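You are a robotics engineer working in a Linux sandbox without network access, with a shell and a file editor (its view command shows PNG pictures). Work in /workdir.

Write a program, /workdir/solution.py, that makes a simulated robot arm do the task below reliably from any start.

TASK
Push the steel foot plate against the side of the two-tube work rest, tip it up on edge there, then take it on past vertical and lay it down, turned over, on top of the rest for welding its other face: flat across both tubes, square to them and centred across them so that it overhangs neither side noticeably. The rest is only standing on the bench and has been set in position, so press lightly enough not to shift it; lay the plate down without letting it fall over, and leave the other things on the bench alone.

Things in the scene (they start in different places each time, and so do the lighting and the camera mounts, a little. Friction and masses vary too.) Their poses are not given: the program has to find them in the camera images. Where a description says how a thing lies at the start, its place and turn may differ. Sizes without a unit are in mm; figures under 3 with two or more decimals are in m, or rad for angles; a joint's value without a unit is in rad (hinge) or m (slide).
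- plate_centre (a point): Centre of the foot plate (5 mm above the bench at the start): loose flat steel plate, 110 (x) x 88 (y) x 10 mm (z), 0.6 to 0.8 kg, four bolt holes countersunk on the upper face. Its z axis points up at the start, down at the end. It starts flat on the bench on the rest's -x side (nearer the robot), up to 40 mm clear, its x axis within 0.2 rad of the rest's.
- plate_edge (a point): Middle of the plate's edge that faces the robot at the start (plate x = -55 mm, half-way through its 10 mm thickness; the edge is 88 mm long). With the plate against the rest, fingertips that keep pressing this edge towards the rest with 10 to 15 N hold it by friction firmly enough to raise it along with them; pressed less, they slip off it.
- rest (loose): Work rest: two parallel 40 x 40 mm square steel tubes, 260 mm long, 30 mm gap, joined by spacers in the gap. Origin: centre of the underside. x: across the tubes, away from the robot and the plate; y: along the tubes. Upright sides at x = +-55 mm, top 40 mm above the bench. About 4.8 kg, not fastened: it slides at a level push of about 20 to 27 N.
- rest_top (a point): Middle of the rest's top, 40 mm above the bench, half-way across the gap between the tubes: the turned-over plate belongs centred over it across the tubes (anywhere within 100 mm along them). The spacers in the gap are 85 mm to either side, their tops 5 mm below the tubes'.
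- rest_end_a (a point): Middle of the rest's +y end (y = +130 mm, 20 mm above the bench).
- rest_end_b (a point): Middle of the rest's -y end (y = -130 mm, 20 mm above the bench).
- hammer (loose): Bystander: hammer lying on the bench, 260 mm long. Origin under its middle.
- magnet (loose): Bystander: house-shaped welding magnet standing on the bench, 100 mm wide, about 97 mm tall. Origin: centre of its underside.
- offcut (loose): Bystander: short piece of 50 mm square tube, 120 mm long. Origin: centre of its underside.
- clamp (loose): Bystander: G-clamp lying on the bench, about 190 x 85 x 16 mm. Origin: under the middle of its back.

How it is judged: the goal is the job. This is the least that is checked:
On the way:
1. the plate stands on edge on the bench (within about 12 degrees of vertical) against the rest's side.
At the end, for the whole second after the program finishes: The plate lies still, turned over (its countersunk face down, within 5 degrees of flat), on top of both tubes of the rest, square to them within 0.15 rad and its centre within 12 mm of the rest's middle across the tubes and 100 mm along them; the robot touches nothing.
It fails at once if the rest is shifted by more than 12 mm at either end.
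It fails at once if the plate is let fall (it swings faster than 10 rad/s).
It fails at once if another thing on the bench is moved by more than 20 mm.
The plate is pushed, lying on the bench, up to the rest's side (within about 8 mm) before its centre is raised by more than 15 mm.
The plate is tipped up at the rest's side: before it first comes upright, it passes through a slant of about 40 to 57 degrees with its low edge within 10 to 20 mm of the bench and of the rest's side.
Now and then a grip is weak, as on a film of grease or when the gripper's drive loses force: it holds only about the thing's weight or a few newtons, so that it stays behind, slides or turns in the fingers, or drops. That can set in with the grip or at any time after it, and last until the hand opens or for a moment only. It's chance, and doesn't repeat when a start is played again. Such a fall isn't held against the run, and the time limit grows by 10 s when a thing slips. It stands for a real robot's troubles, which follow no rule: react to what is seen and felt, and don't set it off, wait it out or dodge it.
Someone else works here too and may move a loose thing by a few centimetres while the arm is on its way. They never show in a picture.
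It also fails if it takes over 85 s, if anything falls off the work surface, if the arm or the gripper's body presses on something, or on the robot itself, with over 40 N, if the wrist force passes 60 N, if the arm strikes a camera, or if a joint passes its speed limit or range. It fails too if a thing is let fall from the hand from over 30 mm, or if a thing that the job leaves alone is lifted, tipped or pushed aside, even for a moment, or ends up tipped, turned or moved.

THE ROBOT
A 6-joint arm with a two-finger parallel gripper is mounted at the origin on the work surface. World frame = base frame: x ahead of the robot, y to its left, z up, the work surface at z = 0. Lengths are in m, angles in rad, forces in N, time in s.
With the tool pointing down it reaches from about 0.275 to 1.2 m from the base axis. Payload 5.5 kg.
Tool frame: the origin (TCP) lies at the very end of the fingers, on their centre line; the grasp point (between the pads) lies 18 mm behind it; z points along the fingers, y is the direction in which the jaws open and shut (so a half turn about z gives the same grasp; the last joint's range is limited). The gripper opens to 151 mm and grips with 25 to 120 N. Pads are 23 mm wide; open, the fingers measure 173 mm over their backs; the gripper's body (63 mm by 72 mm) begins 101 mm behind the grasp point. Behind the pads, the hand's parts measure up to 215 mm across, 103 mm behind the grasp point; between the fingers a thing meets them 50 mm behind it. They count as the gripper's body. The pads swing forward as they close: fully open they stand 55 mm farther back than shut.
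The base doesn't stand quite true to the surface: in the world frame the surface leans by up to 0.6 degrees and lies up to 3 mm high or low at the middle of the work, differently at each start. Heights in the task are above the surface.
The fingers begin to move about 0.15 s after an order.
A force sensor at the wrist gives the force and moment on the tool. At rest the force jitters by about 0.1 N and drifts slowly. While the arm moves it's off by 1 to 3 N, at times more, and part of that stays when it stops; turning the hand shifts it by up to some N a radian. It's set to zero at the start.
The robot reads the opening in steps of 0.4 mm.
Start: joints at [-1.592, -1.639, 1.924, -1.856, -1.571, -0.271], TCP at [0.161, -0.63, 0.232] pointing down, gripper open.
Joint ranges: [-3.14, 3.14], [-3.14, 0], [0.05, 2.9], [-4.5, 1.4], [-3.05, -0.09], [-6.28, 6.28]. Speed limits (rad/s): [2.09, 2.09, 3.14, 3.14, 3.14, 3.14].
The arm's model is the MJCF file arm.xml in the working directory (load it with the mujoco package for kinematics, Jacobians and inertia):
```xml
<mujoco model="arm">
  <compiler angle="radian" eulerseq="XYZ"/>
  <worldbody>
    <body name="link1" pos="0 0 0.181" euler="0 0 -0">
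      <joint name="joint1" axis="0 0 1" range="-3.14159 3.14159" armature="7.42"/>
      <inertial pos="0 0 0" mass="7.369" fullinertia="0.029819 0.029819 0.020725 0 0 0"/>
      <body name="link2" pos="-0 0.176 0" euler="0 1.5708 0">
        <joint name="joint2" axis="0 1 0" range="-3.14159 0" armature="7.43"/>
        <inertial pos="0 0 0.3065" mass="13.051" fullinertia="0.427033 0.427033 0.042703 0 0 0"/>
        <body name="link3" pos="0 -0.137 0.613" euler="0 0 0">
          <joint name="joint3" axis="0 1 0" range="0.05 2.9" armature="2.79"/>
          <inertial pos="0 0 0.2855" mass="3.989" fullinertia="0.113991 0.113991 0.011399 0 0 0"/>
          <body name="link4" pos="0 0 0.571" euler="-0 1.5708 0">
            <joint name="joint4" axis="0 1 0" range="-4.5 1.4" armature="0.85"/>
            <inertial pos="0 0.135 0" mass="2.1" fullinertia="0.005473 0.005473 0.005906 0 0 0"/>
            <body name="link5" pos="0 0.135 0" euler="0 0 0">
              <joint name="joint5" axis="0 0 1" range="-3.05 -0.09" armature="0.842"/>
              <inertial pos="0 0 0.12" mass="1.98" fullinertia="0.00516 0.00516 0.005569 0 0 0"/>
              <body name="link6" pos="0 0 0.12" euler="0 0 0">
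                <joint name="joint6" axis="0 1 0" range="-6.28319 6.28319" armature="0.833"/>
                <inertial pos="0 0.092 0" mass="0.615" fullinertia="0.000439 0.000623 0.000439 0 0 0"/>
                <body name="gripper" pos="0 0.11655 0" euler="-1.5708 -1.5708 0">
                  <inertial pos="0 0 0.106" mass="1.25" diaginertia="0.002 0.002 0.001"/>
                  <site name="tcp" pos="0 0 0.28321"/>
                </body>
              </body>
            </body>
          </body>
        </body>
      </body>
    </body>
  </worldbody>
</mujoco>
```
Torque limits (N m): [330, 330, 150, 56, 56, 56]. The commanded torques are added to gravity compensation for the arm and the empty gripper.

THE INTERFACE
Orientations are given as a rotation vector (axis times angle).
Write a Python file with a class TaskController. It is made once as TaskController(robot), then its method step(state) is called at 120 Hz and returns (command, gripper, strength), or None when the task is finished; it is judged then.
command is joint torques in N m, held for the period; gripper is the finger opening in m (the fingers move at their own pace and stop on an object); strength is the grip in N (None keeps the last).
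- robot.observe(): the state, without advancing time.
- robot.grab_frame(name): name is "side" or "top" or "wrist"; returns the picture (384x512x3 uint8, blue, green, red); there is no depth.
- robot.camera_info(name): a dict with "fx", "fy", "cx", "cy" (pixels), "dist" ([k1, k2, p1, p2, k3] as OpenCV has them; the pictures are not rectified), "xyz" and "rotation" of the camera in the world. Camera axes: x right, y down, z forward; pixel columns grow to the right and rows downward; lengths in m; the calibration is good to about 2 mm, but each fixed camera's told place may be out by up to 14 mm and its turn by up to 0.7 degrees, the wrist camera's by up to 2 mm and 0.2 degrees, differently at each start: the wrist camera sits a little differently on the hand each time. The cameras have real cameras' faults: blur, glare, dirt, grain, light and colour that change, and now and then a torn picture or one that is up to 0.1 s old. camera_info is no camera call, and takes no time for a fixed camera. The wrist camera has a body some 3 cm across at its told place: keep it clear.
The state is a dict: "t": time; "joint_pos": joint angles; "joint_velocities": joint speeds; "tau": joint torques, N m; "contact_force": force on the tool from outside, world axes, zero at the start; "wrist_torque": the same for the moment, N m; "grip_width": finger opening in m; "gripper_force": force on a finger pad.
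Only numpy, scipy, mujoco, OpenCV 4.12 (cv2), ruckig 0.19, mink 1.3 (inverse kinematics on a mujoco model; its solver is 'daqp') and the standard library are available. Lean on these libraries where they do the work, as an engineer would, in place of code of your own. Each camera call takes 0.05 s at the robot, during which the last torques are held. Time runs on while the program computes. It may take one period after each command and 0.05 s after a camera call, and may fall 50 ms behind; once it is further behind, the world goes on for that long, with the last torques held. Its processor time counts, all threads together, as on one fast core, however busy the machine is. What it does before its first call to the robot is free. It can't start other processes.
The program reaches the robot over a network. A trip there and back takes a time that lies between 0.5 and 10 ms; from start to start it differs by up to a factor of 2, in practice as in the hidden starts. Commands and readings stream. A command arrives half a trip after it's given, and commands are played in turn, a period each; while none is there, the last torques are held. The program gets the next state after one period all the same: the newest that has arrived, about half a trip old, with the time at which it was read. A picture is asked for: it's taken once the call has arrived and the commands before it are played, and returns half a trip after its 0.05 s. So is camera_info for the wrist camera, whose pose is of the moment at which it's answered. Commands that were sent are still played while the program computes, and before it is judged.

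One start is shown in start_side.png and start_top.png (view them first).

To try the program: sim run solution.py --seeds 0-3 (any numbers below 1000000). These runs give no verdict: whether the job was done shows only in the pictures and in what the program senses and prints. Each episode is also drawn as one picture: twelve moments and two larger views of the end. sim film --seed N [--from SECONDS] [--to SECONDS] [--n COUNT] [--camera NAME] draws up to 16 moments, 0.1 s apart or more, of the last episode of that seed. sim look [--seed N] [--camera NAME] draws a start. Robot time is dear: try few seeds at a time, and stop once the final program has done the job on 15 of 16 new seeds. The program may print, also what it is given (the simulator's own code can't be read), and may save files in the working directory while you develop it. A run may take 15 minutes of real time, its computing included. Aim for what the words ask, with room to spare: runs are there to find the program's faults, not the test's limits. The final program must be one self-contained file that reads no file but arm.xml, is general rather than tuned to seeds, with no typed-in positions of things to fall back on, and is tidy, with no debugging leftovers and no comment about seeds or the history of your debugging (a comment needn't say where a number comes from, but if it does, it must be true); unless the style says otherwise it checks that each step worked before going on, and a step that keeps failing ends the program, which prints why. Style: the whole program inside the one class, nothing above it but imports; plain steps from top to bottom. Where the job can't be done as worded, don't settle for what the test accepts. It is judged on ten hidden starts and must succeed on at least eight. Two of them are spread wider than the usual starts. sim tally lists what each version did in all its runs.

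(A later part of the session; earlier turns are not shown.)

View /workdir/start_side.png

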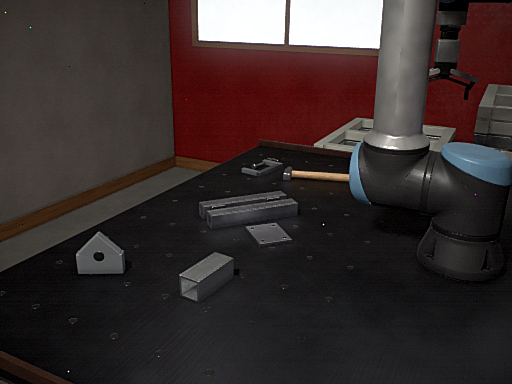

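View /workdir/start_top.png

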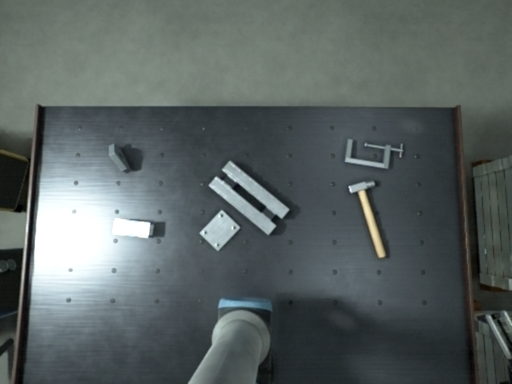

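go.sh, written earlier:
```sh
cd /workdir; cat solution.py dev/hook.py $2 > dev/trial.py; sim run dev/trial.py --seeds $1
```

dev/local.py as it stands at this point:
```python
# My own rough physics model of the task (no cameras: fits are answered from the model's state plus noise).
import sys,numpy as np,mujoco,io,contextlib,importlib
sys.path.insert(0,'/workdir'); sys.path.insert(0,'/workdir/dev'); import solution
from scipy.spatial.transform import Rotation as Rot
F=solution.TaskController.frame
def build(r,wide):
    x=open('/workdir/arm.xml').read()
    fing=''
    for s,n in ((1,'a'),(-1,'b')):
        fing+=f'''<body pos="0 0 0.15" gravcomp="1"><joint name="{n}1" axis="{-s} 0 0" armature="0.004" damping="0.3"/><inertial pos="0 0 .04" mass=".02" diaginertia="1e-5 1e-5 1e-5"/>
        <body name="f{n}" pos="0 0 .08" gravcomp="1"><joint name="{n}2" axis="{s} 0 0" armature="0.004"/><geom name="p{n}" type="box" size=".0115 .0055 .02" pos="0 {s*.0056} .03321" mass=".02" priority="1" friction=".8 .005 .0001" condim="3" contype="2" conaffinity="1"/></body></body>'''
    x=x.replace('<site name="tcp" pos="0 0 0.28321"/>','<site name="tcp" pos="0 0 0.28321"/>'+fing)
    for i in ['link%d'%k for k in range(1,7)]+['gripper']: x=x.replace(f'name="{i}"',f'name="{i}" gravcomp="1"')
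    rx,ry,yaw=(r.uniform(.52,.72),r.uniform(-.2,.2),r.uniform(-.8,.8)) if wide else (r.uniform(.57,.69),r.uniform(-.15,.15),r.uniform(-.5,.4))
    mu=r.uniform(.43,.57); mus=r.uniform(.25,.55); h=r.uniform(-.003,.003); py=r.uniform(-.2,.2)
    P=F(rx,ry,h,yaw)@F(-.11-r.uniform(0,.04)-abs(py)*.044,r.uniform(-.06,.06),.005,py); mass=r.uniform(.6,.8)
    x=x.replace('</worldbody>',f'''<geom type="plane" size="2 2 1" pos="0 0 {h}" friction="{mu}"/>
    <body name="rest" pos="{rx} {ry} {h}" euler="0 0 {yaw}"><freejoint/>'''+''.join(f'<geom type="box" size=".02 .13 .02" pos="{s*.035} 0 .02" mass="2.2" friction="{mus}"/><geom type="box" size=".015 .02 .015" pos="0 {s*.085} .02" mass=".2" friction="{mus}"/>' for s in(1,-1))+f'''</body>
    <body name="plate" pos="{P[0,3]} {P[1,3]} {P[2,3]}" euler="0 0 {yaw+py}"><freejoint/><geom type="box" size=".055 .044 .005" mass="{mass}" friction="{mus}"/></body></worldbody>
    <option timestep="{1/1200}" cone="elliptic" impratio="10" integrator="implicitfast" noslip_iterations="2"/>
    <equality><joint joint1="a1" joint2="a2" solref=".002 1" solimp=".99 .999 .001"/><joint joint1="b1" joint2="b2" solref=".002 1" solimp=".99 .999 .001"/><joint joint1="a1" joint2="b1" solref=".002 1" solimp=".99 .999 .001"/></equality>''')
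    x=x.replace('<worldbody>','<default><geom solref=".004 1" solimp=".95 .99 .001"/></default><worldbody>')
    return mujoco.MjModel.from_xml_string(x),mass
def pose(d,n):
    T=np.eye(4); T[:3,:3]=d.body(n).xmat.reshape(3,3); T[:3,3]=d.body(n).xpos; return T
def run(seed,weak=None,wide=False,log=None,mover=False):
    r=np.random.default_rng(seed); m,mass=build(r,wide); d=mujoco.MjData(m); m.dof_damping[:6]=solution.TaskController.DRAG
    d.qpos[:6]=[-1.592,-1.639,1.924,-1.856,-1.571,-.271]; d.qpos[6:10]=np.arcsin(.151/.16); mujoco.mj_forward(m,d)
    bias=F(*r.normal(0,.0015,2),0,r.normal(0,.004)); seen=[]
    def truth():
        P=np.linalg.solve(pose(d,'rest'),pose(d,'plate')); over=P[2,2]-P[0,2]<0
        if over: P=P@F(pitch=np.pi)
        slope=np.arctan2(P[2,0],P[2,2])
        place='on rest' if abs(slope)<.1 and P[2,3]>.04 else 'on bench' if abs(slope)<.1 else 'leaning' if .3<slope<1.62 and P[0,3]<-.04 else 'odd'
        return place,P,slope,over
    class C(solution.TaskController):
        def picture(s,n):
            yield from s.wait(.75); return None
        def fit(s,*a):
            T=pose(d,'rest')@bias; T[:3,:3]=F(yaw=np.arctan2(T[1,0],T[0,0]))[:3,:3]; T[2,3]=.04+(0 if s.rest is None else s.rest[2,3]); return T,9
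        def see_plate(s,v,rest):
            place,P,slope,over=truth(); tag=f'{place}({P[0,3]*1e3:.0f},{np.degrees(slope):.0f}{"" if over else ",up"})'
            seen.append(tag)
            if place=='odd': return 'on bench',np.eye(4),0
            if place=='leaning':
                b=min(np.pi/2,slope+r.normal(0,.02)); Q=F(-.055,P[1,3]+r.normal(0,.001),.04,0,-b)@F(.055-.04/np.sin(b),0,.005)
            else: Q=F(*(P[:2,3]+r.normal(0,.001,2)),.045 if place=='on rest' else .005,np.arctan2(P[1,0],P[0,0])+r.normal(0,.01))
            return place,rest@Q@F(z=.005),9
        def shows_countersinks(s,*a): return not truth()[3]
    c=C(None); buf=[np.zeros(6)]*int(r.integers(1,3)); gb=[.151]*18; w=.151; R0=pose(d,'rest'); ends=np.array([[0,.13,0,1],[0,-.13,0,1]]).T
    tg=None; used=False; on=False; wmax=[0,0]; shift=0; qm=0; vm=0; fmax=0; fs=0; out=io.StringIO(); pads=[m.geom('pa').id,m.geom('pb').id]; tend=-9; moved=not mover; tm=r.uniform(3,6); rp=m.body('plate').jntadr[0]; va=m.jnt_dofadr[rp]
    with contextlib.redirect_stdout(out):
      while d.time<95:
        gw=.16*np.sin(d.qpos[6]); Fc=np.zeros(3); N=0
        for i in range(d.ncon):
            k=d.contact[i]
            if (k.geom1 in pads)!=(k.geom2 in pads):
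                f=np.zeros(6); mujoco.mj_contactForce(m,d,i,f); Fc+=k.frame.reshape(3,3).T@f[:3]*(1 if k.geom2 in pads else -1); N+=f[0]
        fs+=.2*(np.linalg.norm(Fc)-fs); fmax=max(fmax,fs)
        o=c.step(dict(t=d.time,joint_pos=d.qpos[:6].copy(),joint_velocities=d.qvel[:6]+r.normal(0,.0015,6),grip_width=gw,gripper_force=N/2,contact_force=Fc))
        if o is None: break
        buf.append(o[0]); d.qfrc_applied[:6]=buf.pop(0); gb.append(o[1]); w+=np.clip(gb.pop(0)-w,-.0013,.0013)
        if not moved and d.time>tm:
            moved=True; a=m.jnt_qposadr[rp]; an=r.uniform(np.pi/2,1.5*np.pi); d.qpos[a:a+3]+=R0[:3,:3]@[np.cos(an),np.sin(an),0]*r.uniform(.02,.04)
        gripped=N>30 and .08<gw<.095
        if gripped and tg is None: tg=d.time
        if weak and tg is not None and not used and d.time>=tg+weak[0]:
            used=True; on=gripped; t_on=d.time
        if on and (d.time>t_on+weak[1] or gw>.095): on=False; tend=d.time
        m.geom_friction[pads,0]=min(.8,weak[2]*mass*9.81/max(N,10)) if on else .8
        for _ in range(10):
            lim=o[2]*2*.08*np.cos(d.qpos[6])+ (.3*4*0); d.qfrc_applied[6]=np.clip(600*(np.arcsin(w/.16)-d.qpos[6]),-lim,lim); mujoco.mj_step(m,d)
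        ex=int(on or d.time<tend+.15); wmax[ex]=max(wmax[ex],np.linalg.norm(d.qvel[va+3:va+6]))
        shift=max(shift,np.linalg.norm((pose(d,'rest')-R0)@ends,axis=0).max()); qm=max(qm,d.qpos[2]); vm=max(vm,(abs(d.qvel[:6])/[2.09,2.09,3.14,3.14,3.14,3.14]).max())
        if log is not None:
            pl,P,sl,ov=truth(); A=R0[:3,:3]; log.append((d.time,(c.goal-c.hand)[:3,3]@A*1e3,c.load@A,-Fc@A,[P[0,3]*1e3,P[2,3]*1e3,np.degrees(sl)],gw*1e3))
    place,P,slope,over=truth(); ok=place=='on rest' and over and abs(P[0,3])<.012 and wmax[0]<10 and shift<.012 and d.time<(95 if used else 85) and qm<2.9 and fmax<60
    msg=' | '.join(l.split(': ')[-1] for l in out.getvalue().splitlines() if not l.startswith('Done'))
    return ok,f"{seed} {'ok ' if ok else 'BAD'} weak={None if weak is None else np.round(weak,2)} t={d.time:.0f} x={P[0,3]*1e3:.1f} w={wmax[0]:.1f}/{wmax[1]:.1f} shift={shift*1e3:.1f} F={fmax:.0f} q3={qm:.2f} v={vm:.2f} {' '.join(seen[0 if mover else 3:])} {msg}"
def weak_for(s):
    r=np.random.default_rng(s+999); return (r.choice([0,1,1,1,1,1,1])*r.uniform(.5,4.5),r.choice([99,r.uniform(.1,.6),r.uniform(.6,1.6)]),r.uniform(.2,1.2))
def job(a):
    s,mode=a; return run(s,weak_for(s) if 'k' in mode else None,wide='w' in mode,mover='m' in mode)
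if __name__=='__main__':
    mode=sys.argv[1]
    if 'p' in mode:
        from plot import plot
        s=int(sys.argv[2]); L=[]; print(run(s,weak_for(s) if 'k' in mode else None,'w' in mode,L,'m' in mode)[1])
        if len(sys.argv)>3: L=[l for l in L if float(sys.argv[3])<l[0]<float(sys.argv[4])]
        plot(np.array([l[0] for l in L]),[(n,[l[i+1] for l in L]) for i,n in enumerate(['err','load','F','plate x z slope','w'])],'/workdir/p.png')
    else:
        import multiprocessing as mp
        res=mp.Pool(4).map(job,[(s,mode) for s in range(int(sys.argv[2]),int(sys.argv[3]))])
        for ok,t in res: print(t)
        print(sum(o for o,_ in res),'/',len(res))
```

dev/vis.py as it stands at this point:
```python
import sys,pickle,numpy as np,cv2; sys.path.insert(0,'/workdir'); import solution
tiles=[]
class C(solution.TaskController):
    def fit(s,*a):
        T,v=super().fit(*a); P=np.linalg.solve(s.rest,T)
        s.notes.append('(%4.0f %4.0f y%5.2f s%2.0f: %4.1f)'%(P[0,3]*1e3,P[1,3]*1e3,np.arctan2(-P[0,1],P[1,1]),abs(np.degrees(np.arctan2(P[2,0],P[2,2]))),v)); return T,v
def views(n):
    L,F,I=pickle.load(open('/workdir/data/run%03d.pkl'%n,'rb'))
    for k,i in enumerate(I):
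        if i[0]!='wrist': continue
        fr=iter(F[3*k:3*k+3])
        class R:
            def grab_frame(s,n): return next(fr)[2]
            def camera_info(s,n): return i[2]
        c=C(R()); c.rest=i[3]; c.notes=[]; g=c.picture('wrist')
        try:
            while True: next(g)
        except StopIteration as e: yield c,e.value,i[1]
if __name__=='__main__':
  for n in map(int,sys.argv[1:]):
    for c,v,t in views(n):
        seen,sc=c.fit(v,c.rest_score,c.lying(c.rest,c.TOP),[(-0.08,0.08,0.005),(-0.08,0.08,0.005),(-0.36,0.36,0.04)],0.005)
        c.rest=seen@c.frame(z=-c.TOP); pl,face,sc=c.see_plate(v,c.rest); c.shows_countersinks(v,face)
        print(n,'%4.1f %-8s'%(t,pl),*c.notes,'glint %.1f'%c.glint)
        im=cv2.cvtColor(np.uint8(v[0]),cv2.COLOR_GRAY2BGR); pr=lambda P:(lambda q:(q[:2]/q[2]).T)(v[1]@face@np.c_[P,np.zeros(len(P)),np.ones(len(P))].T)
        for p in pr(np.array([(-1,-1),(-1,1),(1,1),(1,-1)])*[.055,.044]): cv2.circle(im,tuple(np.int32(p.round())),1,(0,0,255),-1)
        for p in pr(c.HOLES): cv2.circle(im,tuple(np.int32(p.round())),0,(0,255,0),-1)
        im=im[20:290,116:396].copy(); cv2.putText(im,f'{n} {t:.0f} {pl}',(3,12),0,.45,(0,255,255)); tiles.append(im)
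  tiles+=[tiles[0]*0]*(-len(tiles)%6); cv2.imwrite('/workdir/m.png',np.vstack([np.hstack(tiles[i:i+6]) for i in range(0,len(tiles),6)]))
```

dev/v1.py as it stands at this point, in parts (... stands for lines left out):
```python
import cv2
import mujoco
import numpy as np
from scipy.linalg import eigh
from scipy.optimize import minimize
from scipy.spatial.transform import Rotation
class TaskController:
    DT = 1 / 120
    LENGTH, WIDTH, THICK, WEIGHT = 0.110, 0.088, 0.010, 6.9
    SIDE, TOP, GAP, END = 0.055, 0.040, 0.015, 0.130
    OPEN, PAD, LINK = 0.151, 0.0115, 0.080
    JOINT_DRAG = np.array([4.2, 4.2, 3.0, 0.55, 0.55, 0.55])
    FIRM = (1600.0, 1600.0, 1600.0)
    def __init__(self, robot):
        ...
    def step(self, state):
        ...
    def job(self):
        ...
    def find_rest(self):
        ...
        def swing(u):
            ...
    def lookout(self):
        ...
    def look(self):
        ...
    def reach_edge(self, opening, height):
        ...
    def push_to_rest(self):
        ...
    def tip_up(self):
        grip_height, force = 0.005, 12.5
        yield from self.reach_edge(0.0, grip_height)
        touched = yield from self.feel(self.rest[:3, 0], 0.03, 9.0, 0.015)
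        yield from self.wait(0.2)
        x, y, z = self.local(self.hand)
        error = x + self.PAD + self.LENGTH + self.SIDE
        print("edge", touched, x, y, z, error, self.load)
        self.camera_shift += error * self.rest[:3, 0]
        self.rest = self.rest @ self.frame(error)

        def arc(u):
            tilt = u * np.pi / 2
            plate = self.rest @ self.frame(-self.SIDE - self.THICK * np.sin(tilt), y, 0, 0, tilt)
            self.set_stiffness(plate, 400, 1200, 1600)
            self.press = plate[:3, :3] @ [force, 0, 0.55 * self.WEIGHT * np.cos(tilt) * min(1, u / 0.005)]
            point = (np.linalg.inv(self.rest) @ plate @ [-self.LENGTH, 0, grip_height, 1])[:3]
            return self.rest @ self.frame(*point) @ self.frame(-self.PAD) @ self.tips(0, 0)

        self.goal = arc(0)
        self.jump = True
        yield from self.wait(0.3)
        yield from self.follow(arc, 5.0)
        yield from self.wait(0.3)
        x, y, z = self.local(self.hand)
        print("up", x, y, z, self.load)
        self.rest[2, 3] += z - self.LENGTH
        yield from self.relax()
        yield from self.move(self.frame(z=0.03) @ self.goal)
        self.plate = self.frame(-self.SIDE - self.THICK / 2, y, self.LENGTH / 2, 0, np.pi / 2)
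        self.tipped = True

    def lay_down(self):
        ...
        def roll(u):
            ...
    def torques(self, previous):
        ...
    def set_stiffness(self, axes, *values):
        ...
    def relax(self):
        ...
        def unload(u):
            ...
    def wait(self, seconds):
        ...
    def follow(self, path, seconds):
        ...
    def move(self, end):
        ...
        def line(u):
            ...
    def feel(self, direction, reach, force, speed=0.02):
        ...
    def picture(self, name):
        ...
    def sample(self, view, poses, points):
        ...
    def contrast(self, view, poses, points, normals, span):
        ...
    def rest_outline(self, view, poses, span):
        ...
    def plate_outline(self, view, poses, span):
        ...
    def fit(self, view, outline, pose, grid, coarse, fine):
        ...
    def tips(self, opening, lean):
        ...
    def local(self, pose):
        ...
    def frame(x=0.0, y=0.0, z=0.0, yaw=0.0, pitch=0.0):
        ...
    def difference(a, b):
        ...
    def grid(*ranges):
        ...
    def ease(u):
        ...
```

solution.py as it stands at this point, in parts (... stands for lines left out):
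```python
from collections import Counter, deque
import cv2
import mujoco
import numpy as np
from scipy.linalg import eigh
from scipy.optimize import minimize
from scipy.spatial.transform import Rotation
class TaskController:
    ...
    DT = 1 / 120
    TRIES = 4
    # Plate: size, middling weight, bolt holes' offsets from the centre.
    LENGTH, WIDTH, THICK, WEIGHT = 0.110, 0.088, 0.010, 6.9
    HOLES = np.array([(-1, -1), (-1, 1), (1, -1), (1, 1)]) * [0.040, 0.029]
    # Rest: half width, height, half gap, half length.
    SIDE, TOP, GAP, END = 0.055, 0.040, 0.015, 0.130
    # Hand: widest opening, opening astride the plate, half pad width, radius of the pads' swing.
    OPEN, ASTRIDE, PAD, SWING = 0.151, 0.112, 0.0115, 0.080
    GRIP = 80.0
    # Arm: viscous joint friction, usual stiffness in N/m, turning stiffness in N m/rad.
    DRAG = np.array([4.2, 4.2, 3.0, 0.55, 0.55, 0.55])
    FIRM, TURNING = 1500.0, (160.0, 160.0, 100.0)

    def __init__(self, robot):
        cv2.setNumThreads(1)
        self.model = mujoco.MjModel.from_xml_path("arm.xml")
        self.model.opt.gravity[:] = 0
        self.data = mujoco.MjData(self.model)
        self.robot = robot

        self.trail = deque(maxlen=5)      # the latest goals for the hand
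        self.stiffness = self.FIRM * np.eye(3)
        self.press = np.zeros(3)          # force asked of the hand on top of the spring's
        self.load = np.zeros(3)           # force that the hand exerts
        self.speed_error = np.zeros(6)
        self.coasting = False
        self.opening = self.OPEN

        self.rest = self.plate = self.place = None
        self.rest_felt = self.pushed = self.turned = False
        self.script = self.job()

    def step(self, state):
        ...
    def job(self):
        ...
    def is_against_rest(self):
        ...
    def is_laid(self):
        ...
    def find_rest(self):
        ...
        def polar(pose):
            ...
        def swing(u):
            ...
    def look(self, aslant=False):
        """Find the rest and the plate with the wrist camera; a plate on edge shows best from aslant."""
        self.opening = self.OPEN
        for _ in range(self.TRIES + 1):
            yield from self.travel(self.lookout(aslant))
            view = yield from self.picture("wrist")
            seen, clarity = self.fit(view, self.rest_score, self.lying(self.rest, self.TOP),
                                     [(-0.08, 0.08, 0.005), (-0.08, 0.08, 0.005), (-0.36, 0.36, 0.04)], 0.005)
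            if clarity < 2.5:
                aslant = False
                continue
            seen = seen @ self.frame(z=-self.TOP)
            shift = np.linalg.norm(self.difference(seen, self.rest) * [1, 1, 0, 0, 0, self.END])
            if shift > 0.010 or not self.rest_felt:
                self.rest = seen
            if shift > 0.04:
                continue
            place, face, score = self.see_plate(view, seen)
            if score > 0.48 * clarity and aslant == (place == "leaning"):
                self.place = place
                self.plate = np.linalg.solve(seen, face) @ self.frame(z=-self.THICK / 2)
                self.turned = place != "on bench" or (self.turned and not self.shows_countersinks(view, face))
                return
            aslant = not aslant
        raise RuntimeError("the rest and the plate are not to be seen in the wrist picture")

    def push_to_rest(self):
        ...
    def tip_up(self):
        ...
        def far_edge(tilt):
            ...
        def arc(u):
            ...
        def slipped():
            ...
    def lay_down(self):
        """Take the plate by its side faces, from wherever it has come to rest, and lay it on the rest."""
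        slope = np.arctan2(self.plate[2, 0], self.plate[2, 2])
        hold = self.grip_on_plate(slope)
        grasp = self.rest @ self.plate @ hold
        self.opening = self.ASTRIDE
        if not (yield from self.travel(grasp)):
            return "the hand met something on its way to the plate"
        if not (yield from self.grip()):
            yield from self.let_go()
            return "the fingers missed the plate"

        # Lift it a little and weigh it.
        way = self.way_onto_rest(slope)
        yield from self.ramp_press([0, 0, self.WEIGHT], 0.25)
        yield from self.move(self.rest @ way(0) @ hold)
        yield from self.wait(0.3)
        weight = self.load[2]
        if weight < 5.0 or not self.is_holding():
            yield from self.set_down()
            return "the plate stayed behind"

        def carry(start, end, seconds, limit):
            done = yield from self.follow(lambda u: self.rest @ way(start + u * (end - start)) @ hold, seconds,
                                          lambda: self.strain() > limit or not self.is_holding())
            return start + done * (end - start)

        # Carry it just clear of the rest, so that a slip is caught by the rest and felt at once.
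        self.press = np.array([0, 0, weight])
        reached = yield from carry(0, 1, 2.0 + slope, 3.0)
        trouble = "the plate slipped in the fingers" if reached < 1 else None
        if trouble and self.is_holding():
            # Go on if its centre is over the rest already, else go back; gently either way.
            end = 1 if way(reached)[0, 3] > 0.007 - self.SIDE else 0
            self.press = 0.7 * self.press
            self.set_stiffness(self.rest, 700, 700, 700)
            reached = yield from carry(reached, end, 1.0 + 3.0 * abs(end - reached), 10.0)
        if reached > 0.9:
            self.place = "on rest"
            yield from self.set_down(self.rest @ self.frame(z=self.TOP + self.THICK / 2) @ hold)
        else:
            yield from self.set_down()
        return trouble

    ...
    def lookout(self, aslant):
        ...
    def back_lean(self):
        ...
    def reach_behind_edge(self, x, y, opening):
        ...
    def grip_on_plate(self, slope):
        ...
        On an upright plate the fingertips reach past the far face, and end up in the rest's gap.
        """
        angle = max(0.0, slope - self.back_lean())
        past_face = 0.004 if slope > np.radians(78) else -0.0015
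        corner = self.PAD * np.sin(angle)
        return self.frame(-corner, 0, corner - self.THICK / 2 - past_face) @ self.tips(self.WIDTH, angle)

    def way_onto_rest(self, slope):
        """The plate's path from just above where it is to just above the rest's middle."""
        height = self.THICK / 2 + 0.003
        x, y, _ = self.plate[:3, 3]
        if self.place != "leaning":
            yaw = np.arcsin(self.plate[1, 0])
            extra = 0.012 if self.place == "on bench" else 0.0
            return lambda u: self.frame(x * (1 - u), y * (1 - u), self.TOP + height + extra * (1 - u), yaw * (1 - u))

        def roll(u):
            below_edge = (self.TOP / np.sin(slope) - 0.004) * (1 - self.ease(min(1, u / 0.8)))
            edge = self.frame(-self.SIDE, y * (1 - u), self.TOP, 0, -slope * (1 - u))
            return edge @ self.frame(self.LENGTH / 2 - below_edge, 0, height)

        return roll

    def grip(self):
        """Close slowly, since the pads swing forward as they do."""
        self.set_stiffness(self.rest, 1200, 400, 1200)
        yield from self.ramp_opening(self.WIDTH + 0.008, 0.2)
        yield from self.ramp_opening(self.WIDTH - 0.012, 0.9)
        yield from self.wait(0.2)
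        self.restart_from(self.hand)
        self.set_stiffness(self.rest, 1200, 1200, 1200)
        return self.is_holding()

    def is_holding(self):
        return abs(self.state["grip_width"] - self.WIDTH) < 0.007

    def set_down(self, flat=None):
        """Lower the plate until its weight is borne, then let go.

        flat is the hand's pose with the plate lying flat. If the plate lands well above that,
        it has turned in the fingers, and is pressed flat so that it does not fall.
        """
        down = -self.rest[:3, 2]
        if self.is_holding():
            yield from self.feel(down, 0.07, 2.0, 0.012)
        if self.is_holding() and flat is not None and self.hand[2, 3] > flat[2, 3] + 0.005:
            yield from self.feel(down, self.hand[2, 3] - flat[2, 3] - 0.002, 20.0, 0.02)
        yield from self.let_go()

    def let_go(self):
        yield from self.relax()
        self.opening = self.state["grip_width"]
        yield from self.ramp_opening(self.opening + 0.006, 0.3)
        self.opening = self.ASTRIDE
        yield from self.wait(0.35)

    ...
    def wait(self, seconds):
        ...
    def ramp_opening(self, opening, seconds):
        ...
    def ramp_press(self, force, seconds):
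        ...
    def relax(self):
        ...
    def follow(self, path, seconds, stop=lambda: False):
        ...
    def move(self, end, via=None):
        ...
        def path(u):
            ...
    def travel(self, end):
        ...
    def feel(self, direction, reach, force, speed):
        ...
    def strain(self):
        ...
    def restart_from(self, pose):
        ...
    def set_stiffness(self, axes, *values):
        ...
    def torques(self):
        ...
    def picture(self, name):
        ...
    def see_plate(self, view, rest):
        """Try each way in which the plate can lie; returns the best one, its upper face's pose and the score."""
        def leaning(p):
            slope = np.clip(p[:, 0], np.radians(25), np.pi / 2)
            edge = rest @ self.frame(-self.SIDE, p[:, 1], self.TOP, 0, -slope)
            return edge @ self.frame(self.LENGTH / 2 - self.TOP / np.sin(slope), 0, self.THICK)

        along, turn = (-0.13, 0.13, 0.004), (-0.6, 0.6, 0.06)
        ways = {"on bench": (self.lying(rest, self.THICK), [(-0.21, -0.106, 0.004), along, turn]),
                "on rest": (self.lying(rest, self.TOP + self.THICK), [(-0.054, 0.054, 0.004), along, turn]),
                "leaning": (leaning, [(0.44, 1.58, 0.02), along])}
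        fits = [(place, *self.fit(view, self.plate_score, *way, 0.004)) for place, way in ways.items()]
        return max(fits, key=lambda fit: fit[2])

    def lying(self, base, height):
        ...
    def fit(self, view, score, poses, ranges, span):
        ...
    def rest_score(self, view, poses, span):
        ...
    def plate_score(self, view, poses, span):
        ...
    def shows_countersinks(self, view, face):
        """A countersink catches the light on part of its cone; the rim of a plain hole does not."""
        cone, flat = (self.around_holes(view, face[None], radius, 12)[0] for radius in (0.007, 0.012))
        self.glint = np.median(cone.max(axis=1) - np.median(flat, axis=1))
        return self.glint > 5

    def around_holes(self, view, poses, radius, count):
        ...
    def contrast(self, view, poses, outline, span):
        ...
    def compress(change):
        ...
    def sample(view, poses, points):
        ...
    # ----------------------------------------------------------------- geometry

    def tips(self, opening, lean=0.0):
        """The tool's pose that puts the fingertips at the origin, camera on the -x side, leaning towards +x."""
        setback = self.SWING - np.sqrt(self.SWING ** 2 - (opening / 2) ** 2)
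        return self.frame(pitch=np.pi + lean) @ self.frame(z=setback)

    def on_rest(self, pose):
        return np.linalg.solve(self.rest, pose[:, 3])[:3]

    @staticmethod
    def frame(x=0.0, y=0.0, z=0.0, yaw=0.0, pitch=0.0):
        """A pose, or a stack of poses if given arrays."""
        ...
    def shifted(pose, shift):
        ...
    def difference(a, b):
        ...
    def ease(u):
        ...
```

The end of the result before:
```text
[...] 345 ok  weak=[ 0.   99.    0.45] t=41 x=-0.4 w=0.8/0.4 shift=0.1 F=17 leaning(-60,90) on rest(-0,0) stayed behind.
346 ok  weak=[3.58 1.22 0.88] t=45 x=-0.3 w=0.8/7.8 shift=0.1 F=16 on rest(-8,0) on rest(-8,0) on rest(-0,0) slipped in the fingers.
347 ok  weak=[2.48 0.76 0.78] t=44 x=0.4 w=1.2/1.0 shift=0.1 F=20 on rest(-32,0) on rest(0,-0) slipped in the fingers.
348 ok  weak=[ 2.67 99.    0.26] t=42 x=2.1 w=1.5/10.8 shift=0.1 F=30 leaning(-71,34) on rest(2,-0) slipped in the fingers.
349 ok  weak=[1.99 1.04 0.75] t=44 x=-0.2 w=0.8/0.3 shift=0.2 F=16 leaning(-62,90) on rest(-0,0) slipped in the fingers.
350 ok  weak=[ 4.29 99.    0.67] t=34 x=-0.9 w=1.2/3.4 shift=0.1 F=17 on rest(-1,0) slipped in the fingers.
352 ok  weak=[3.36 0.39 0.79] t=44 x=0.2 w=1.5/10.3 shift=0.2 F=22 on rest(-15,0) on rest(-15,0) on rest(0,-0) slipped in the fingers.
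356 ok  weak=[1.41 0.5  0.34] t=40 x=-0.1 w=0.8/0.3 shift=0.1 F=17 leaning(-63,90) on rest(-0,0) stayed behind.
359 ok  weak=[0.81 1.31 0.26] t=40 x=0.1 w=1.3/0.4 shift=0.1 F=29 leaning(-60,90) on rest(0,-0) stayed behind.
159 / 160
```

```bash
cd /workdir; export OMP_NUM_THREADS=1 OPENBLAS_NUM_THREADS=1; sed -i "s/{np.degrees(slope):.0f}{/{np.degrees(slope):.0f},{P[1,0]:.2f}{/" dev/local.py; python dev/local.py pk 231 | cut -c1-200; python dev/local.py pk 290 26 32
```

View /workdir/p.png

```text
231 BAD weak=[ 2.82 99.    0.52] t=46 x=-79.3 w=1.6/10.1 shift=0.1 F=16 q3=2.55 v=0.70 leaning(-77,26,0.32) leaning(-78,26,0.31) leaning(-79,26,0.29) leaning(-79,26,0.28) the plate slipped in the fing
290 ok  weak=[ 4.04 99.    0.21] t=33 x=-2.5 w=1.0/6.8 shift=0.6 F=56 q3=2.73 v=0.69 on rest(-3,0,-0.01) the plate slipped in the fingers.
```

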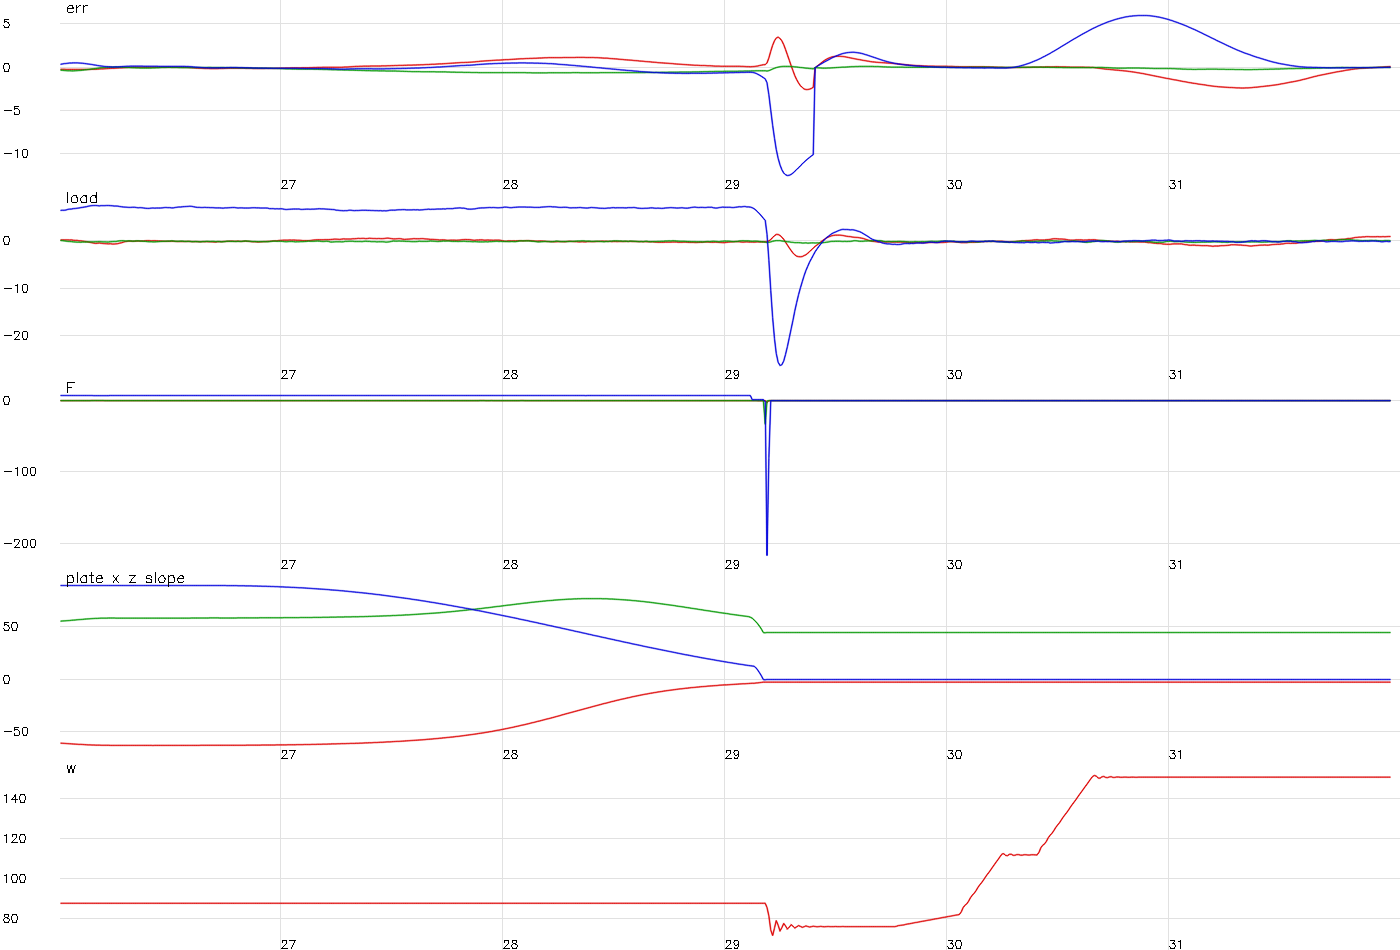

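```bash
cd /workdir; python -c "
import pickle,numpy as np
for n in (0,2,3,4,6,7):
    L=pickle.load(open('data/run%03d.pkl'%n,'rb'))[0]
    w=np.array([(l['grip_width'],l['gripper_force']) for l in L]); k=w[:,1]>55
    print(n,np.unique(np.round(w[k,0]*1e3,1)))
i=np.argmax(w[:,1]>20)
for l in L[i-6:i+40:4]: print(round(l['opening']*1e3,1),round(l['grip_width']*1e3,1),round(l['gripper_force']))
"
python - <<'E'
s=open('solution.py').read()
def rep(a,b):
    global s
    assert s.count(a)==1,a; s=s.replace(a,b)
a=s.index("    def way_onto_rest"); b=s.index("    def grip(self)")
s=s[:a]+'''    def way_onto_rest(self, slope):
        """The plate's path, rolling over the rest's top edge, from just above where it is to just above the middle."""
        y, yaw = self.plate[1, 3], np.arcsin(self.plate[1, 0])
        past_edge = np.linalg.solve(self.top_edge(y, slope), self.plate)[0, 3] + 0.004 * np.sin(slope)
        higher = 0.012 if self.place == "on bench" else 0.0

        def way(u):
            left = 1 - self.ease(min(1, u / 0.8))
            along = self.SIDE + left * (past_edge - self.SIDE)
            above = self.THICK / 2 + 0.003 + higher * left
            return self.top_edge(y * (1 - u), slope * (1 - u)) @ self.frame(along, 0, above, yaw * left)

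        return way

'''+s[b:]
rep("slope = np.arctan2(self.plate[2, 0], self.plate[2, 2])","slope = np.arctan2(-self.plate[0, 2], self.plate[2, 2])")
rep("carry(0, 1, 2.0 + slope, 3.0)","carry(0, 1, 2.5 + 1.25 * slope, 3.0)")
rep("    def on_rest(",'''    def top_edge(self, y, slope):
        """A frame on the rest's near top edge whose x axis rises at slope."""
        return self.frame(-self.SIDE, y, self.TOP, 0, -slope)

    def on_rest(''')
rep("""            edge = rest @ self.frame(-self.SIDE, p[:, 1], self.TOP, 0, -slope)
            return edge @ self.frame(self.LENGTH / 2 - self.TOP / np.sin(slope), 0, self.THICK)
""","""            yaw = p[:, 2]
            from_bench = (self.LENGTH * np.cos(yaw) + self.WIDTH * np.abs(np.sin(yaw))) / 2
            face = self.frame(from_bench - self.TOP / np.sin(slope), 0, self.THICK, yaw)
            return rest @ self.top_edge(p[:, 1], slope) @ face
""")
rep("""        ways = {"on bench": (self.lying(rest, self.THICK), [(-0.21, -0.106, 0.004), along, turn]),
                "on rest": (self.lying(rest, self.TOP + self.THICK), [(-0.054, 0.054, 0.004), along, turn]),
                "leaning": (leaning, [(0.44, 1.58, 0.02), along])}
""","""        ways = {"on bench": (self.lying(rest, self.THICK), [(-0.23, -0.106, 0.004), along, turn])}
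        if self.tipped:
            ways["on rest"] = self.lying(rest, self.TOP + self.THICK), [(-0.054, 0.054, 0.004), along, turn]
            ways["leaning"] = leaning, [(0.44, 1.58, 0.03), along, (-0.42, 0.42, 0.06)]
""")
s=s.replace("self.rest_felt","self.tipped")
rep("self.tipped = self.pushed = self.turned","self.pushed = self.tipped = self.turned")
rep("""        self.glint = np.median(cone.max(axis=1) - np.median(flat, axis=1))
        return self.glint > 5""","""        return np.median(cone.max(axis=1) - np.median(flat, axis=1)) > 5""")
rep("""        for _ in range(self.TRIES + 1):
            yield from self.travel(self.lookout(aslant))
""","""        for aside in (0.0, 0.0, 0.04, -0.04, 0.07, -0.07):
            yield from self.travel(self.shifted(self.lookout(aslant), aside * self.rest[:3, 1]))
""")
rep("            aslant = not aslant\n","            aslant = self.tipped and not aslant\n")
rep("self.ramp_opening(self.WIDTH - 0.012, 0.9)","self.ramp_opening(self.SQUEEZE, 0.7)")
rep("""        return abs(self.state["grip_width"] - self.WIDTH) < 0.007""","""        return self.SQUEEZE + 0.001 < self.state["grip_width"] < self.WIDTH + 0.006""")
rep("    GRIP = 80.0\n","""    # Grip: force, and the opening ordered. That is little under the plate's width, so that
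    # the fingers do not dart forward if the plate drops out.
    GRIP, SQUEEZE = 80.0, 0.0815
""")
open('solution.py','w').write(s)
s=open('dev/local.py').read()
rep("slope=np.arctan2(P[2,0],P[2,2])","slope=np.arctan2(-P[0,2],P[2,2])")
rep("Q=F(-.055,P[1,3]+r.normal(0,.001),.04,0,-b)@F(.055-.04/np.sin(b),0,.005)","b=max(b,.436); ya=np.arcsin(P[1,0])+r.normal(0,.01); Q=F(-.055,P[1,3]+r.normal(0,.001),.04,0,-b)@F(.055*np.cos(ya)+.044*abs(np.sin(ya))-.04/np.sin(b),0,.005,ya)")
rep('armature="0.004" damping="0.3"','armature="0.004" damping="1.5"')
open('dev/local.py','w').write(s)
s=open('dev/vis.py').read()
rep("c.rest=i[3];","c.rest=i[3]; c.tipped=True;")
rep("c.shows_countersinks(v,face)","c.glint=c.shows_countersinks(v,face)")
open('dev/vis.py','w').write(s)
E
export OMP_NUM_THREADS=1 OPENBLAS_NUM_THREADS=1; python dev/vis.py 2 3 4 6 7; python dev/local.py k 200 400 > /tmp/k.txt; grep -E "BAD|F=[4-9][0-9] |/ 200|w=([5-9]|1[0-9])\.[0-9]/|t=[6-9]|missed|met" /tmp/k.txt
```

```text
0 [85.2 85.6 85.9]
2 [85.2 85.6 85.9]
3 [85.2 85.6 85.9]
4 [85.2 85.6 85.9]
6 [83.4 83.8 84.1 84.5 84.8 85.2 85.6 85.9 86.3]
7 [84.8 85.2 85.6 85.9 86.3]
84.0 88.0 2
83.3 87.7 15
82.5 87.0 29
81.8 86.6 44
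81.0 86.3 58
80.3 85.9 73
79.6 85.2 87
78.8 85.2 93
78.1 85.2 93
77.3 85.2 93
76.6 85.2 94
76.0 85.2 94
2  3.6 on bench ( -14   -3 y-0.00 s 0:  8.4) (-133   22 y-0.16 s 0:  8.4) ( -49   88 y 0.54 s 0:  1.4) ( -65    6 y-0.15 s36:  3.3) glint 1.0
2 11.7 on bench (   0    0 y-0.00 s 0:  8.1) (-110   25 y 0.01 s 0:  6.7) ( -43   79 y 0.06 s 0:  1.7) ( -59   27 y 0.02 s71:  2.9) glint 1.0
2 22.9 leaning  (  -0   -1 y 0.00 s 0:  5.7) (-104   37 y-0.28 s 0:  0.7) ( -55  -79 y 0.00 s 0:  1.7) ( -65   25 y 0.00 s90:  4.3) glint 0.0
2 33.7 on rest  (   2   -0 y 0.00 s 0:  6.9) (-161 -118 y-0.47 s 0:  0.6) (  -1    0 y-0.01 s 0:  7.3) ( -77    2 y-0.03 s32:  2.2) glint 0.0
3  3.9 on bench (   9   -0 y 0.01 s 0:  8.8) (-134  -12 y-0.13 s 0:  9.0) ( -50   84 y-0.09 s 0:  2.1) ( -65  -22 y-0.09 s38:  3.2) glint 1.0
3 11.6 on bench (  -1    0 y-0.00 s 0:  8.9) (-110   -7 y-0.01 s 0:  8.0) ( -50   78 y-0.04 s 0:  2.2) ( -59  -11 y-0.03 s72:  3.4) glint 1.0
3 23.0 leaning  (  -4    0 y 0.01 s 0:  5.9) (-105  -11 y 0.13 s 0:  0.8) ( -54  -67 y-0.10 s 0:  2.6) ( -65   -7 y 0.00 s90:  4.8) glint 0.0
3 33.8 on rest  (  -1   -0 y 0.00 s 0:  7.7) (-105 -121 y-0.26 s 0:  1.2) (  -1   -0 y-0.00 s 0:  8.4) ( -77   -0 y-0.01 s32:  2.3) glint 0.0
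4  3.8 on bench (  -7    6 y 0.00 s 0:  8.6) (-145   -7 y-0.13 s 0:  9.4) ( -50   83 y-0.07 s 0:  1.9) ( -73  -17 y-0.10 s32:  3.8) glint 1.0
4 12.9 on bench (   1    0 y-0.00 s 0:  8.2) (-110   -2 y 0.00 s 0:  7.7) ( -50   82 y-0.07 s 0:  2.1) ( -60   -6 y-0.02 s72:  3.3) glint 1.0
4 24.0 leaning  (  -1    1 y 0.00 s 0:  5.3) (-113   78 y-0.41 s 0:  0.8) ( -52  -74 y-0.01 s 0:  2.0) ( -65   -3 y 0.00 s90:  4.6) glint 0.0
4 34.7 on rest  (   1   -0 y 0.00 s 0:  6.6) (-166  -95 y-0.28 s 0:  0.7) (   1   -1 y-0.01 s 0:  7.9) ( -76   -1 y 0.01 s33:  2.4) glint 0.0
6  4.0 on bench (  -2    1 y 0.01 s 0:  8.4) (-146  -14 y-0.18 s 0:  7.7) ( -46   85 y-0.18 s 0:  1.9) ( -74  -27 y-0.15 s31:  3.4) glint 1.0
6 13.0 on bench (  -0   -0 y 0.00 s 0:  8.2) (-109   -7 y-0.00 s 0:  5.0) ( -46   85 y-0.18 s 0:  2.0) ( -59  -42 y-0.28 s37:  1.5) glint 1.0
6 24.5 leaning  (  -2   -0 y 0.00 s 0:  5.7) (-111  -33 y 0.17 s 0:  0.7) ( -52   86 y-0.14 s 0:  2.0) ( -65   -7 y-0.00 s90:  4.3) glint 0.0
6 34.5 leaning  (  -3    0 y-0.00 s 0:  7.1) (-104  112 y 0.23 s 0:  1.0) ( -43   84 y-0.11 s 0:  2.7) ( -60   -8 y-0.00 s66:  3.5) glint 0.0
6 36.5 leaning  (  -3   -0 y-0.00 s 0:  5.1) (-111   -4 y-0.03 s 0:  1.7) ( -51   86 y-0.15 s 0:  2.0) ( -59   -6 y-0.00 s65:  5.4) glint 0.0
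6 46.1 leaning  (  -3    0 y-0.00 s 0:  7.3) (-134   -7 y 0.01 s 0:  1.1) ( -44   85 y-0.12 s 0:  2.7) ( -65   -7 y 0.01 s42:  4.0) glint 0.0
6 48.2 leaning  (  -4   -0 y-0.01 s 0:  5.4) (-130   -6 y-0.01 s 0:  2.6) ( -50   62 y-0.19 s 0:  1.7) ( -65   -7 y 0.01 s41:  8.9) glint 0.0
6 57.5 leaning  (  -3    0 y-0.00 s 0:  7.9) (-148   -7 y 0.01 s 0:  1.9) (  -0   -6 y 0.01 s 0:  2.6) ( -75   -7 y 0.01 s33:  6.5) glint 0.0
6 59.7 leaning  (  -4    0 y-0.01 s 0:  5.4) (-142   -9 y 0.05 s 0:  3.0) (  10   -8 y-0.03 s 0:  2.3) ( -75   -7 y 0.01 s34: 10.0) glint 0.0
6 69.1 leaning  (  -4    0 y-0.00 s 0:  6.0) (-160   -7 y 0.02 s 0:  3.4) ( -10   -4 y 0.03 s 0:  3.3) ( -88   -6 y 0.00 s27:  9.7) glint 0.0
6 78.4 on rest  (  -3    0 y-0.00 s 0:  7.4) (-109  -93 y-0.42 s 0:  0.7) (  -3    0 y-0.01 s 0:  7.0) ( -60  -90 y 0.36 s34:  1.9) glint 0.0
7  3.8 on bench (   3    4 y-0.00 s 0:  8.5) (-125   15 y-0.07 s 0:  9.0) ( -46   -6 y-0.41 s 0:  2.8) ( -59    6 y-0.09 s46:  3.6) glint 1.0
7 10.9 on bench (  -1   -0 y-0.00 s 0:  8.6) (-110   18 y-0.00 s 0:  8.3) ( -30   -6 y-0.55 s 0:  2.2) ( -59   12 y-0.03 s72:  3.4) glint 1.0
7 22.2 leaning  (  -2    1 y 0.00 s 0:  5.7) (-105    5 y 0.24 s 0:  1.2) ( -49    7 y 0.06 s 0:  1.8) ( -65   16 y 0.00 s90:  4.1) glint 0.0
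7 32.5 on rest  (  -0    1 y 0.00 s 0:  7.0) (-111   96 y-0.51 s 0:  1.0) ( -21  -50 y-0.15 s 0:  7.1) ( -54   53 y 0.17 s58:  1.5) glint 0.0
7 41.5 on bench (  -0    0 y 0.01 s 0:  8.6) (-152  -50 y-0.15 s 0:  9.8) ( -50  -77 y-0.08 s 0:  2.3) ( -78  -63 y-0.15 s29:  3.5) glint 0.0
228 ok  weak=[2.64 0.25 0.35] t=43 x=-0.4 w=5.6/2.4 shift=0.1 F=17 q3=2.70 v=0.69 leaning(-89,26,-0.00) on rest(-0,0,-0.01) the plate slipped in the fingers.
241 ok  weak=[ 4.33 99.    0.66] t=36 x=-4.7 w=0.7/5.4 shift=0.1 F=42 q3=2.75 v=0.69 on rest(-5,0,-0.00) on rest(-5,0,-0.00) the plate slipped in the fingers.
306 ok  weak=[3.97 1.02 0.54] t=65 x=-0.2 w=0.9/9.9 shift=0.5 F=38 q3=2.80 v=0.69 on bench(-113,0,0.08,up) on bench(-111,0,0.02,up) leaning(-60,90,0.00) on rest(-7,0,0.00) on rest(-7,0,0.00) on rest(-0,0,-0.00) the plate slipped in the fingers.
329 ok  weak=[2.63 0.12 0.38] t=43 x=-3.1 w=5.2/1.6 shift=0.1 F=16 q3=2.78 v=0.69 leaning(-91,25,-0.00) on rest(-3,0,0.01) the plate slipped in the fingers.
357 ok  weak=[ 2.18 99.    1.17] t=35 x=-1.0 w=0.7/0.7 shift=0.1 F=40 q3=2.77 v=0.69 on rest(-1,0,-0.00) 
200 / 200
```

```bash
cd /workdir; python - <<'E'
s=open('solution.py').read()
def rep(a,b):
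    global s
    assert s.count(a)==1,a; s=s.replace(a,b)
rep("""        return self.SQUEEZE + 0.001 < self.state["grip_width"] < self.WIDTH + 0.006""","""        width, force = self.state["grip_width"], self.state["gripper_force"]
        return width < self.WIDTH + 0.006 and (width > self.SQUEEZE + 0.001 or force > 20)""")
rep("""            yield from self.let_go()
            return "the fingers missed""","""            yield from self.set_down()
            return "the fingers missed""")
a=s.index("        down = -self.rest[:3, 2]\n"); b=s.index("        self.opening = self.state[")
s=s[:a]+'''        down = -self.rest[:3, 2]
        if self.is_holding():
            yield from self.feel(down, 0.07, 2.0, 0.012)
        if not self.is_holding():
            self.place = None
        elif flat is not None and self.hand[2, 3] > flat[2, 3] + 0.005:
            yield from self.feel(down, self.hand[2, 3] - flat[2, 3] - 0.002, 20.0, 0.02)
        yield from self.relax()
'''+s[b:]
open('solution.py','w').write(s)
E
export OMP_NUM_THREADS=1 OPENBLAS_NUM_THREADS=1; python dev/vis.py 5 0; python dev/local.py k 300 324 | tail -1;  (cat dev/stage.py; echo "STAGES=[('off',(-.04,.03,.25)),('bench',0)]") > dev/st2.py; bash dev/go.sh 6 dev/st2.py; bash dev/go.sh 11-14
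```

```text
5  4.0 on bench (  -2    1 y 0.01 s 0:  8.4) (-146  -13 y-0.18 s 0:  7.7) ( -46   86 y-0.19 s 0:  2.0) ( -74  -27 y-0.15 s31:  3.3) glint 1.0
5 12.9 on bench (   0   -0 y-0.00 s 0:  8.2) (-109   -7 y 0.01 s 0:  5.0) ( -46   86 y-0.18 s 0:  1.9) ( -58  -42 y-0.28 s38:  1.5) glint 1.0
5 14.8 on bench (  -2   -0 y-0.00 s 0:  6.4) (-132    7 y 0.43 s 0:  2.7) ( -54  -26 y-0.06 s 0:  2.0) ( -65   -2 y-0.00 s90:  1.9) glint 1.0
5 16.7 on bench (   2    0 y 0.00 s 0:  8.2) (-109   -7 y 0.01 s 0:  5.0) ( -47   86 y-0.17 s 0:  1.9) ( -54  -26 y-0.18 s65:  1.7) glint 1.0
5 18.6 on bench (  -2   -0 y-0.00 s 0:  6.4) (-131    7 y 0.43 s 0:  2.7) ( -54  -25 y-0.08 s 0:  2.0) ( -65   -4 y 0.00 s90:  1.8) glint 1.0
5 20.6 on bench (   2    0 y 0.00 s 0:  8.2) (-109   -7 y 0.01 s 0:  5.0) ( -47   85 y-0.17 s 0:  2.0) ( -54  -25 y-0.17 s64:  1.7) glint 1.0
0  3.8 on bench (  11  -19 y-0.00 s 0:  7.6) (-141   -8 y-0.03 s 0:  7.5) ( -50  -82 y 0.09 s 0:  1.6) ( -70   -9 y 0.00 s37:  3.5) glint 1.0
0 12.0 on bench (  -1   -0 y-0.00 s 0:  7.6) (-110   -6 y 0.01 s 0:  6.3) ( -43  -16 y-0.14 s 0:  2.1) ( -58    0 y 0.04 s70:  1.9) glint 1.0
0 23.8 on rest  (   2    0 y 0.00 s 0:  7.2) (-106  -58 y 0.17 s 0:  0.5) ( -48  -82 y 0.02 s 0:  1.9) ( -56  -62 y-0.27 s40:  1.1) glint 0.0
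0 36.0 on rest  (   1   -0 y 0.00 s 0:  6.4) (-106   73 y 0.13 s 0:  0.6) (  -1   -2 y-0.00 s 0:  7.4) ( -77   -1 y-0.02 s32:  2.2) glint 0.0
24 / 24
seed 6: ran (57.02 s, 1.26 s of it while the program computed)
  peaks (forces smoothed over 0.04 s; joint_speed as a share of its limit): {'wrist_N': 14.2, 'joint_speed': 0.69}
  printed:
    /workdir/data/run008.pkl
    3.8 on bench (613 -24 y-0.17 s0: 10.8) (3 4 y-0.00 s0: 8.5) (-125 15 y-0.09 s0: 9.2)
    10.8 on bench (-1 0 y-0.00 s0: 8.6) (-110 18 y-0.00 s0: 8.3)
    22.3 leaning (-3 1 y-0.00 s0: 5.7) (-108 8 y0.21 s0: 1.1) (-49 14 y-0.12 s0: 2.1) (-68 17 y-0.00 s90: 4.4)
    staging off (-0.04, 0.03, 0.25)
    33.3 on rest (-0 0 y0.00 s0: 7.0) (-110 14 y0.25 s0: 1.1) (-42 30 y0.25 s0: 8.0) (-55 75 y-0.17 s50: 1.7)
    staging bench 0
    38.1 s, lay_down: the plate stayed behind.
    39.6 on rest (-0 1 y0.00 s0: 7.0) (-108 98 y-0.26 s0: 1.3) (-43 30 y0.24 s0: 8.0) (-56 33 y0.34 s39: 2.6)
    44.6 s, lay_down: the plate stayed behind.
    46.2 on rest (-0 0 y0.00 s0: 7.0) (-110 100 y-0.37 s0: 1.3) (-43 30 y0.24 s0: 8.0) (-55 33 y0.35 s39: 2.7)
    55.3 on rest (0 -0 y-0.00 s0: 7.1) (-114 62 y-0.41 s0: 0.8) (0 -1 y-0.01 s0: 8.2) (-77 -2 y0.02 s32: 2.5)
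    Done: the plate lies -0.2 mm from the rest's middle, -0.006 rad from square.
seed 6 drawn, picture: /workdir/pics/film_10_6.png
1 run
seed 11: ran (36.39 s, 0.69 s of it while the program computed)
  peaks (forces smoothed over 0.04 s; joint_speed as a share of its limit): {'wrist_N': 15.01, 'joint_speed': 0.68}
  printed:
    /workdir/data/run011.pkl
    3.8 on bench (584 -84 y-0.30 s0: 8.5) (13 5 y-0.00 s0: 9.2) (-143 42 y-0.14 s0: 9.6)
    12.7 on bench (2 0 y0.00 s0: 8.9) (-110 48 y0.01 s0: 8.1)
    23.6 leaning (2 -0 y0.01 s0: 6.0) (-110 106 y0.39 s0: 0.7) (-48 45 y-0.13 s0: 2.8) (-64 47 y0.01 s90: 5.5)
    34.7 on rest (2 -0 y-0.00 s0: 7.7) (-212 126 y-0.26 s0: 0.7) (0 1 y0.01 s0: 8.3) (-76 0 y0.01 s32: 2.1)
    Done: the plate lies -1.5 mm from the rest's middle, +0.006 rad from square.
seed 12: ran (35.86 s, 0.69 s of it while the program computed)
  peaks (forces smoothed over 0.04 s; joint_speed as a share of its limit): {'wrist_N': 15.14, 'joint_speed': 0.69}
  printed:
    /workdir/data/run012.pkl
    3.7 on bench (683 2 y-0.05 s0: 10.5) (-1 -8 y0.01 s0: 8.2) (-141 -29 y-0.16 s0: 8.1)
    12.1 on bench (0 -1 y0.00 s0: 8.2) (-111 -23 y0.00 s0: 7.0)
    23.1 leaning (-3 2 y0.02 s0: 4.8) (-108 -35 y0.22 s0: 1.0) (-55 81 y-0.04 s0: 2.0) (-68 -23 y0.02 s90: 4.6)
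    34.2 on rest (-0 0 y0.00 s0: 7.0) (-106 18 y0.36 s0: 0.6) (-2 -1 y-0.01 s0: 7.9) (-79 0 y-0.03 s31: 2.5)
    Done: the plate lies -2.0 mm from the rest's middle, -0.006 rad from square.
seed 13: ran (36.88 s, 0.72 s of it while the program computed)
  peaks (forces smoothed over 0.04 s; joint_speed as a share of its limit): {'wrist_N': 14.13, 'joint_speed': 0.69}
  printed:
    /workdir/data/run009.pkl
    3.9 on bench (670 150 y-0.02 s0: 9.4) (-15 -8 y0.01 s0: 8.4) (-147 42 y-0.20 s0: 9.6)
    12.5 on bench (-1 -0 y-0.00 s0: 8.3) (-109 49 y0.01 s0: 6.7)
    24.0 leaning (-3 -1 y-0.00 s0: 5.5) (-108 61 y-0.26 s0: 1.1) (-49 52 y0.17 s0: 2.4) (-68 49 y-0.00 s90: 5.6)
    35.2 on rest (-1 0 y0.00 s0: 6.8) (-109 41 y0.27 s0: 1.3) (-3 2 y-0.01 s0: 8.5) (-79 3 y-0.02 s31: 2.5)
    Done: the plate lies -2.3 mm from the rest's middle, -0.016 rad from square.
seed 14: ran (35.03 s, 0.72 s of it while the program computed)
  peaks (forces smoothed over 0.04 s; joint_speed as a share of its limit): {'wrist_N': 16.66, 'joint_speed': 0.68}
  printed:
    /workdir/data/run010.pkl
    3.2 on bench (565 -92 y0.32 s0: 10.0) (-3 -12 y-0.00 s0: 7.9) (-133 4 y0.09 s0: 9.2)
    11.1 on bench (0 0 y-0.00 s0: 7.6) (-110 1 y0.01 s0: 7.3)
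    22.2 leaning (-1 -0 y0.01 s0: 4.5) (-152 101 y0.13 s0: 0.9) (-51 73 y0.01 s0: 1.6) (-66 1 y0.01 s90: 3.8)
    33.3 on rest (1 0 y-0.00 s0: 6.3) (-108 -18 y0.28 s0: 1.0) (-1 -0 y-0.01 s0: 8.2) (-78 1 y-0.03 s31: 2.2)
    Done: the plate lies -1.7 mm from the rest's middle, -0.011 rad from square.
seed 11 drawn, picture: /workdir/pics/film_14_11.png
seed 12 drawn, picture: /workdir/pics/film_14_12.png
seed 13 drawn, picture: /workdir/pics/film_14_13.png
seed 14 drawn, picture: /workdir/pics/film_14_14.png
4 run
```

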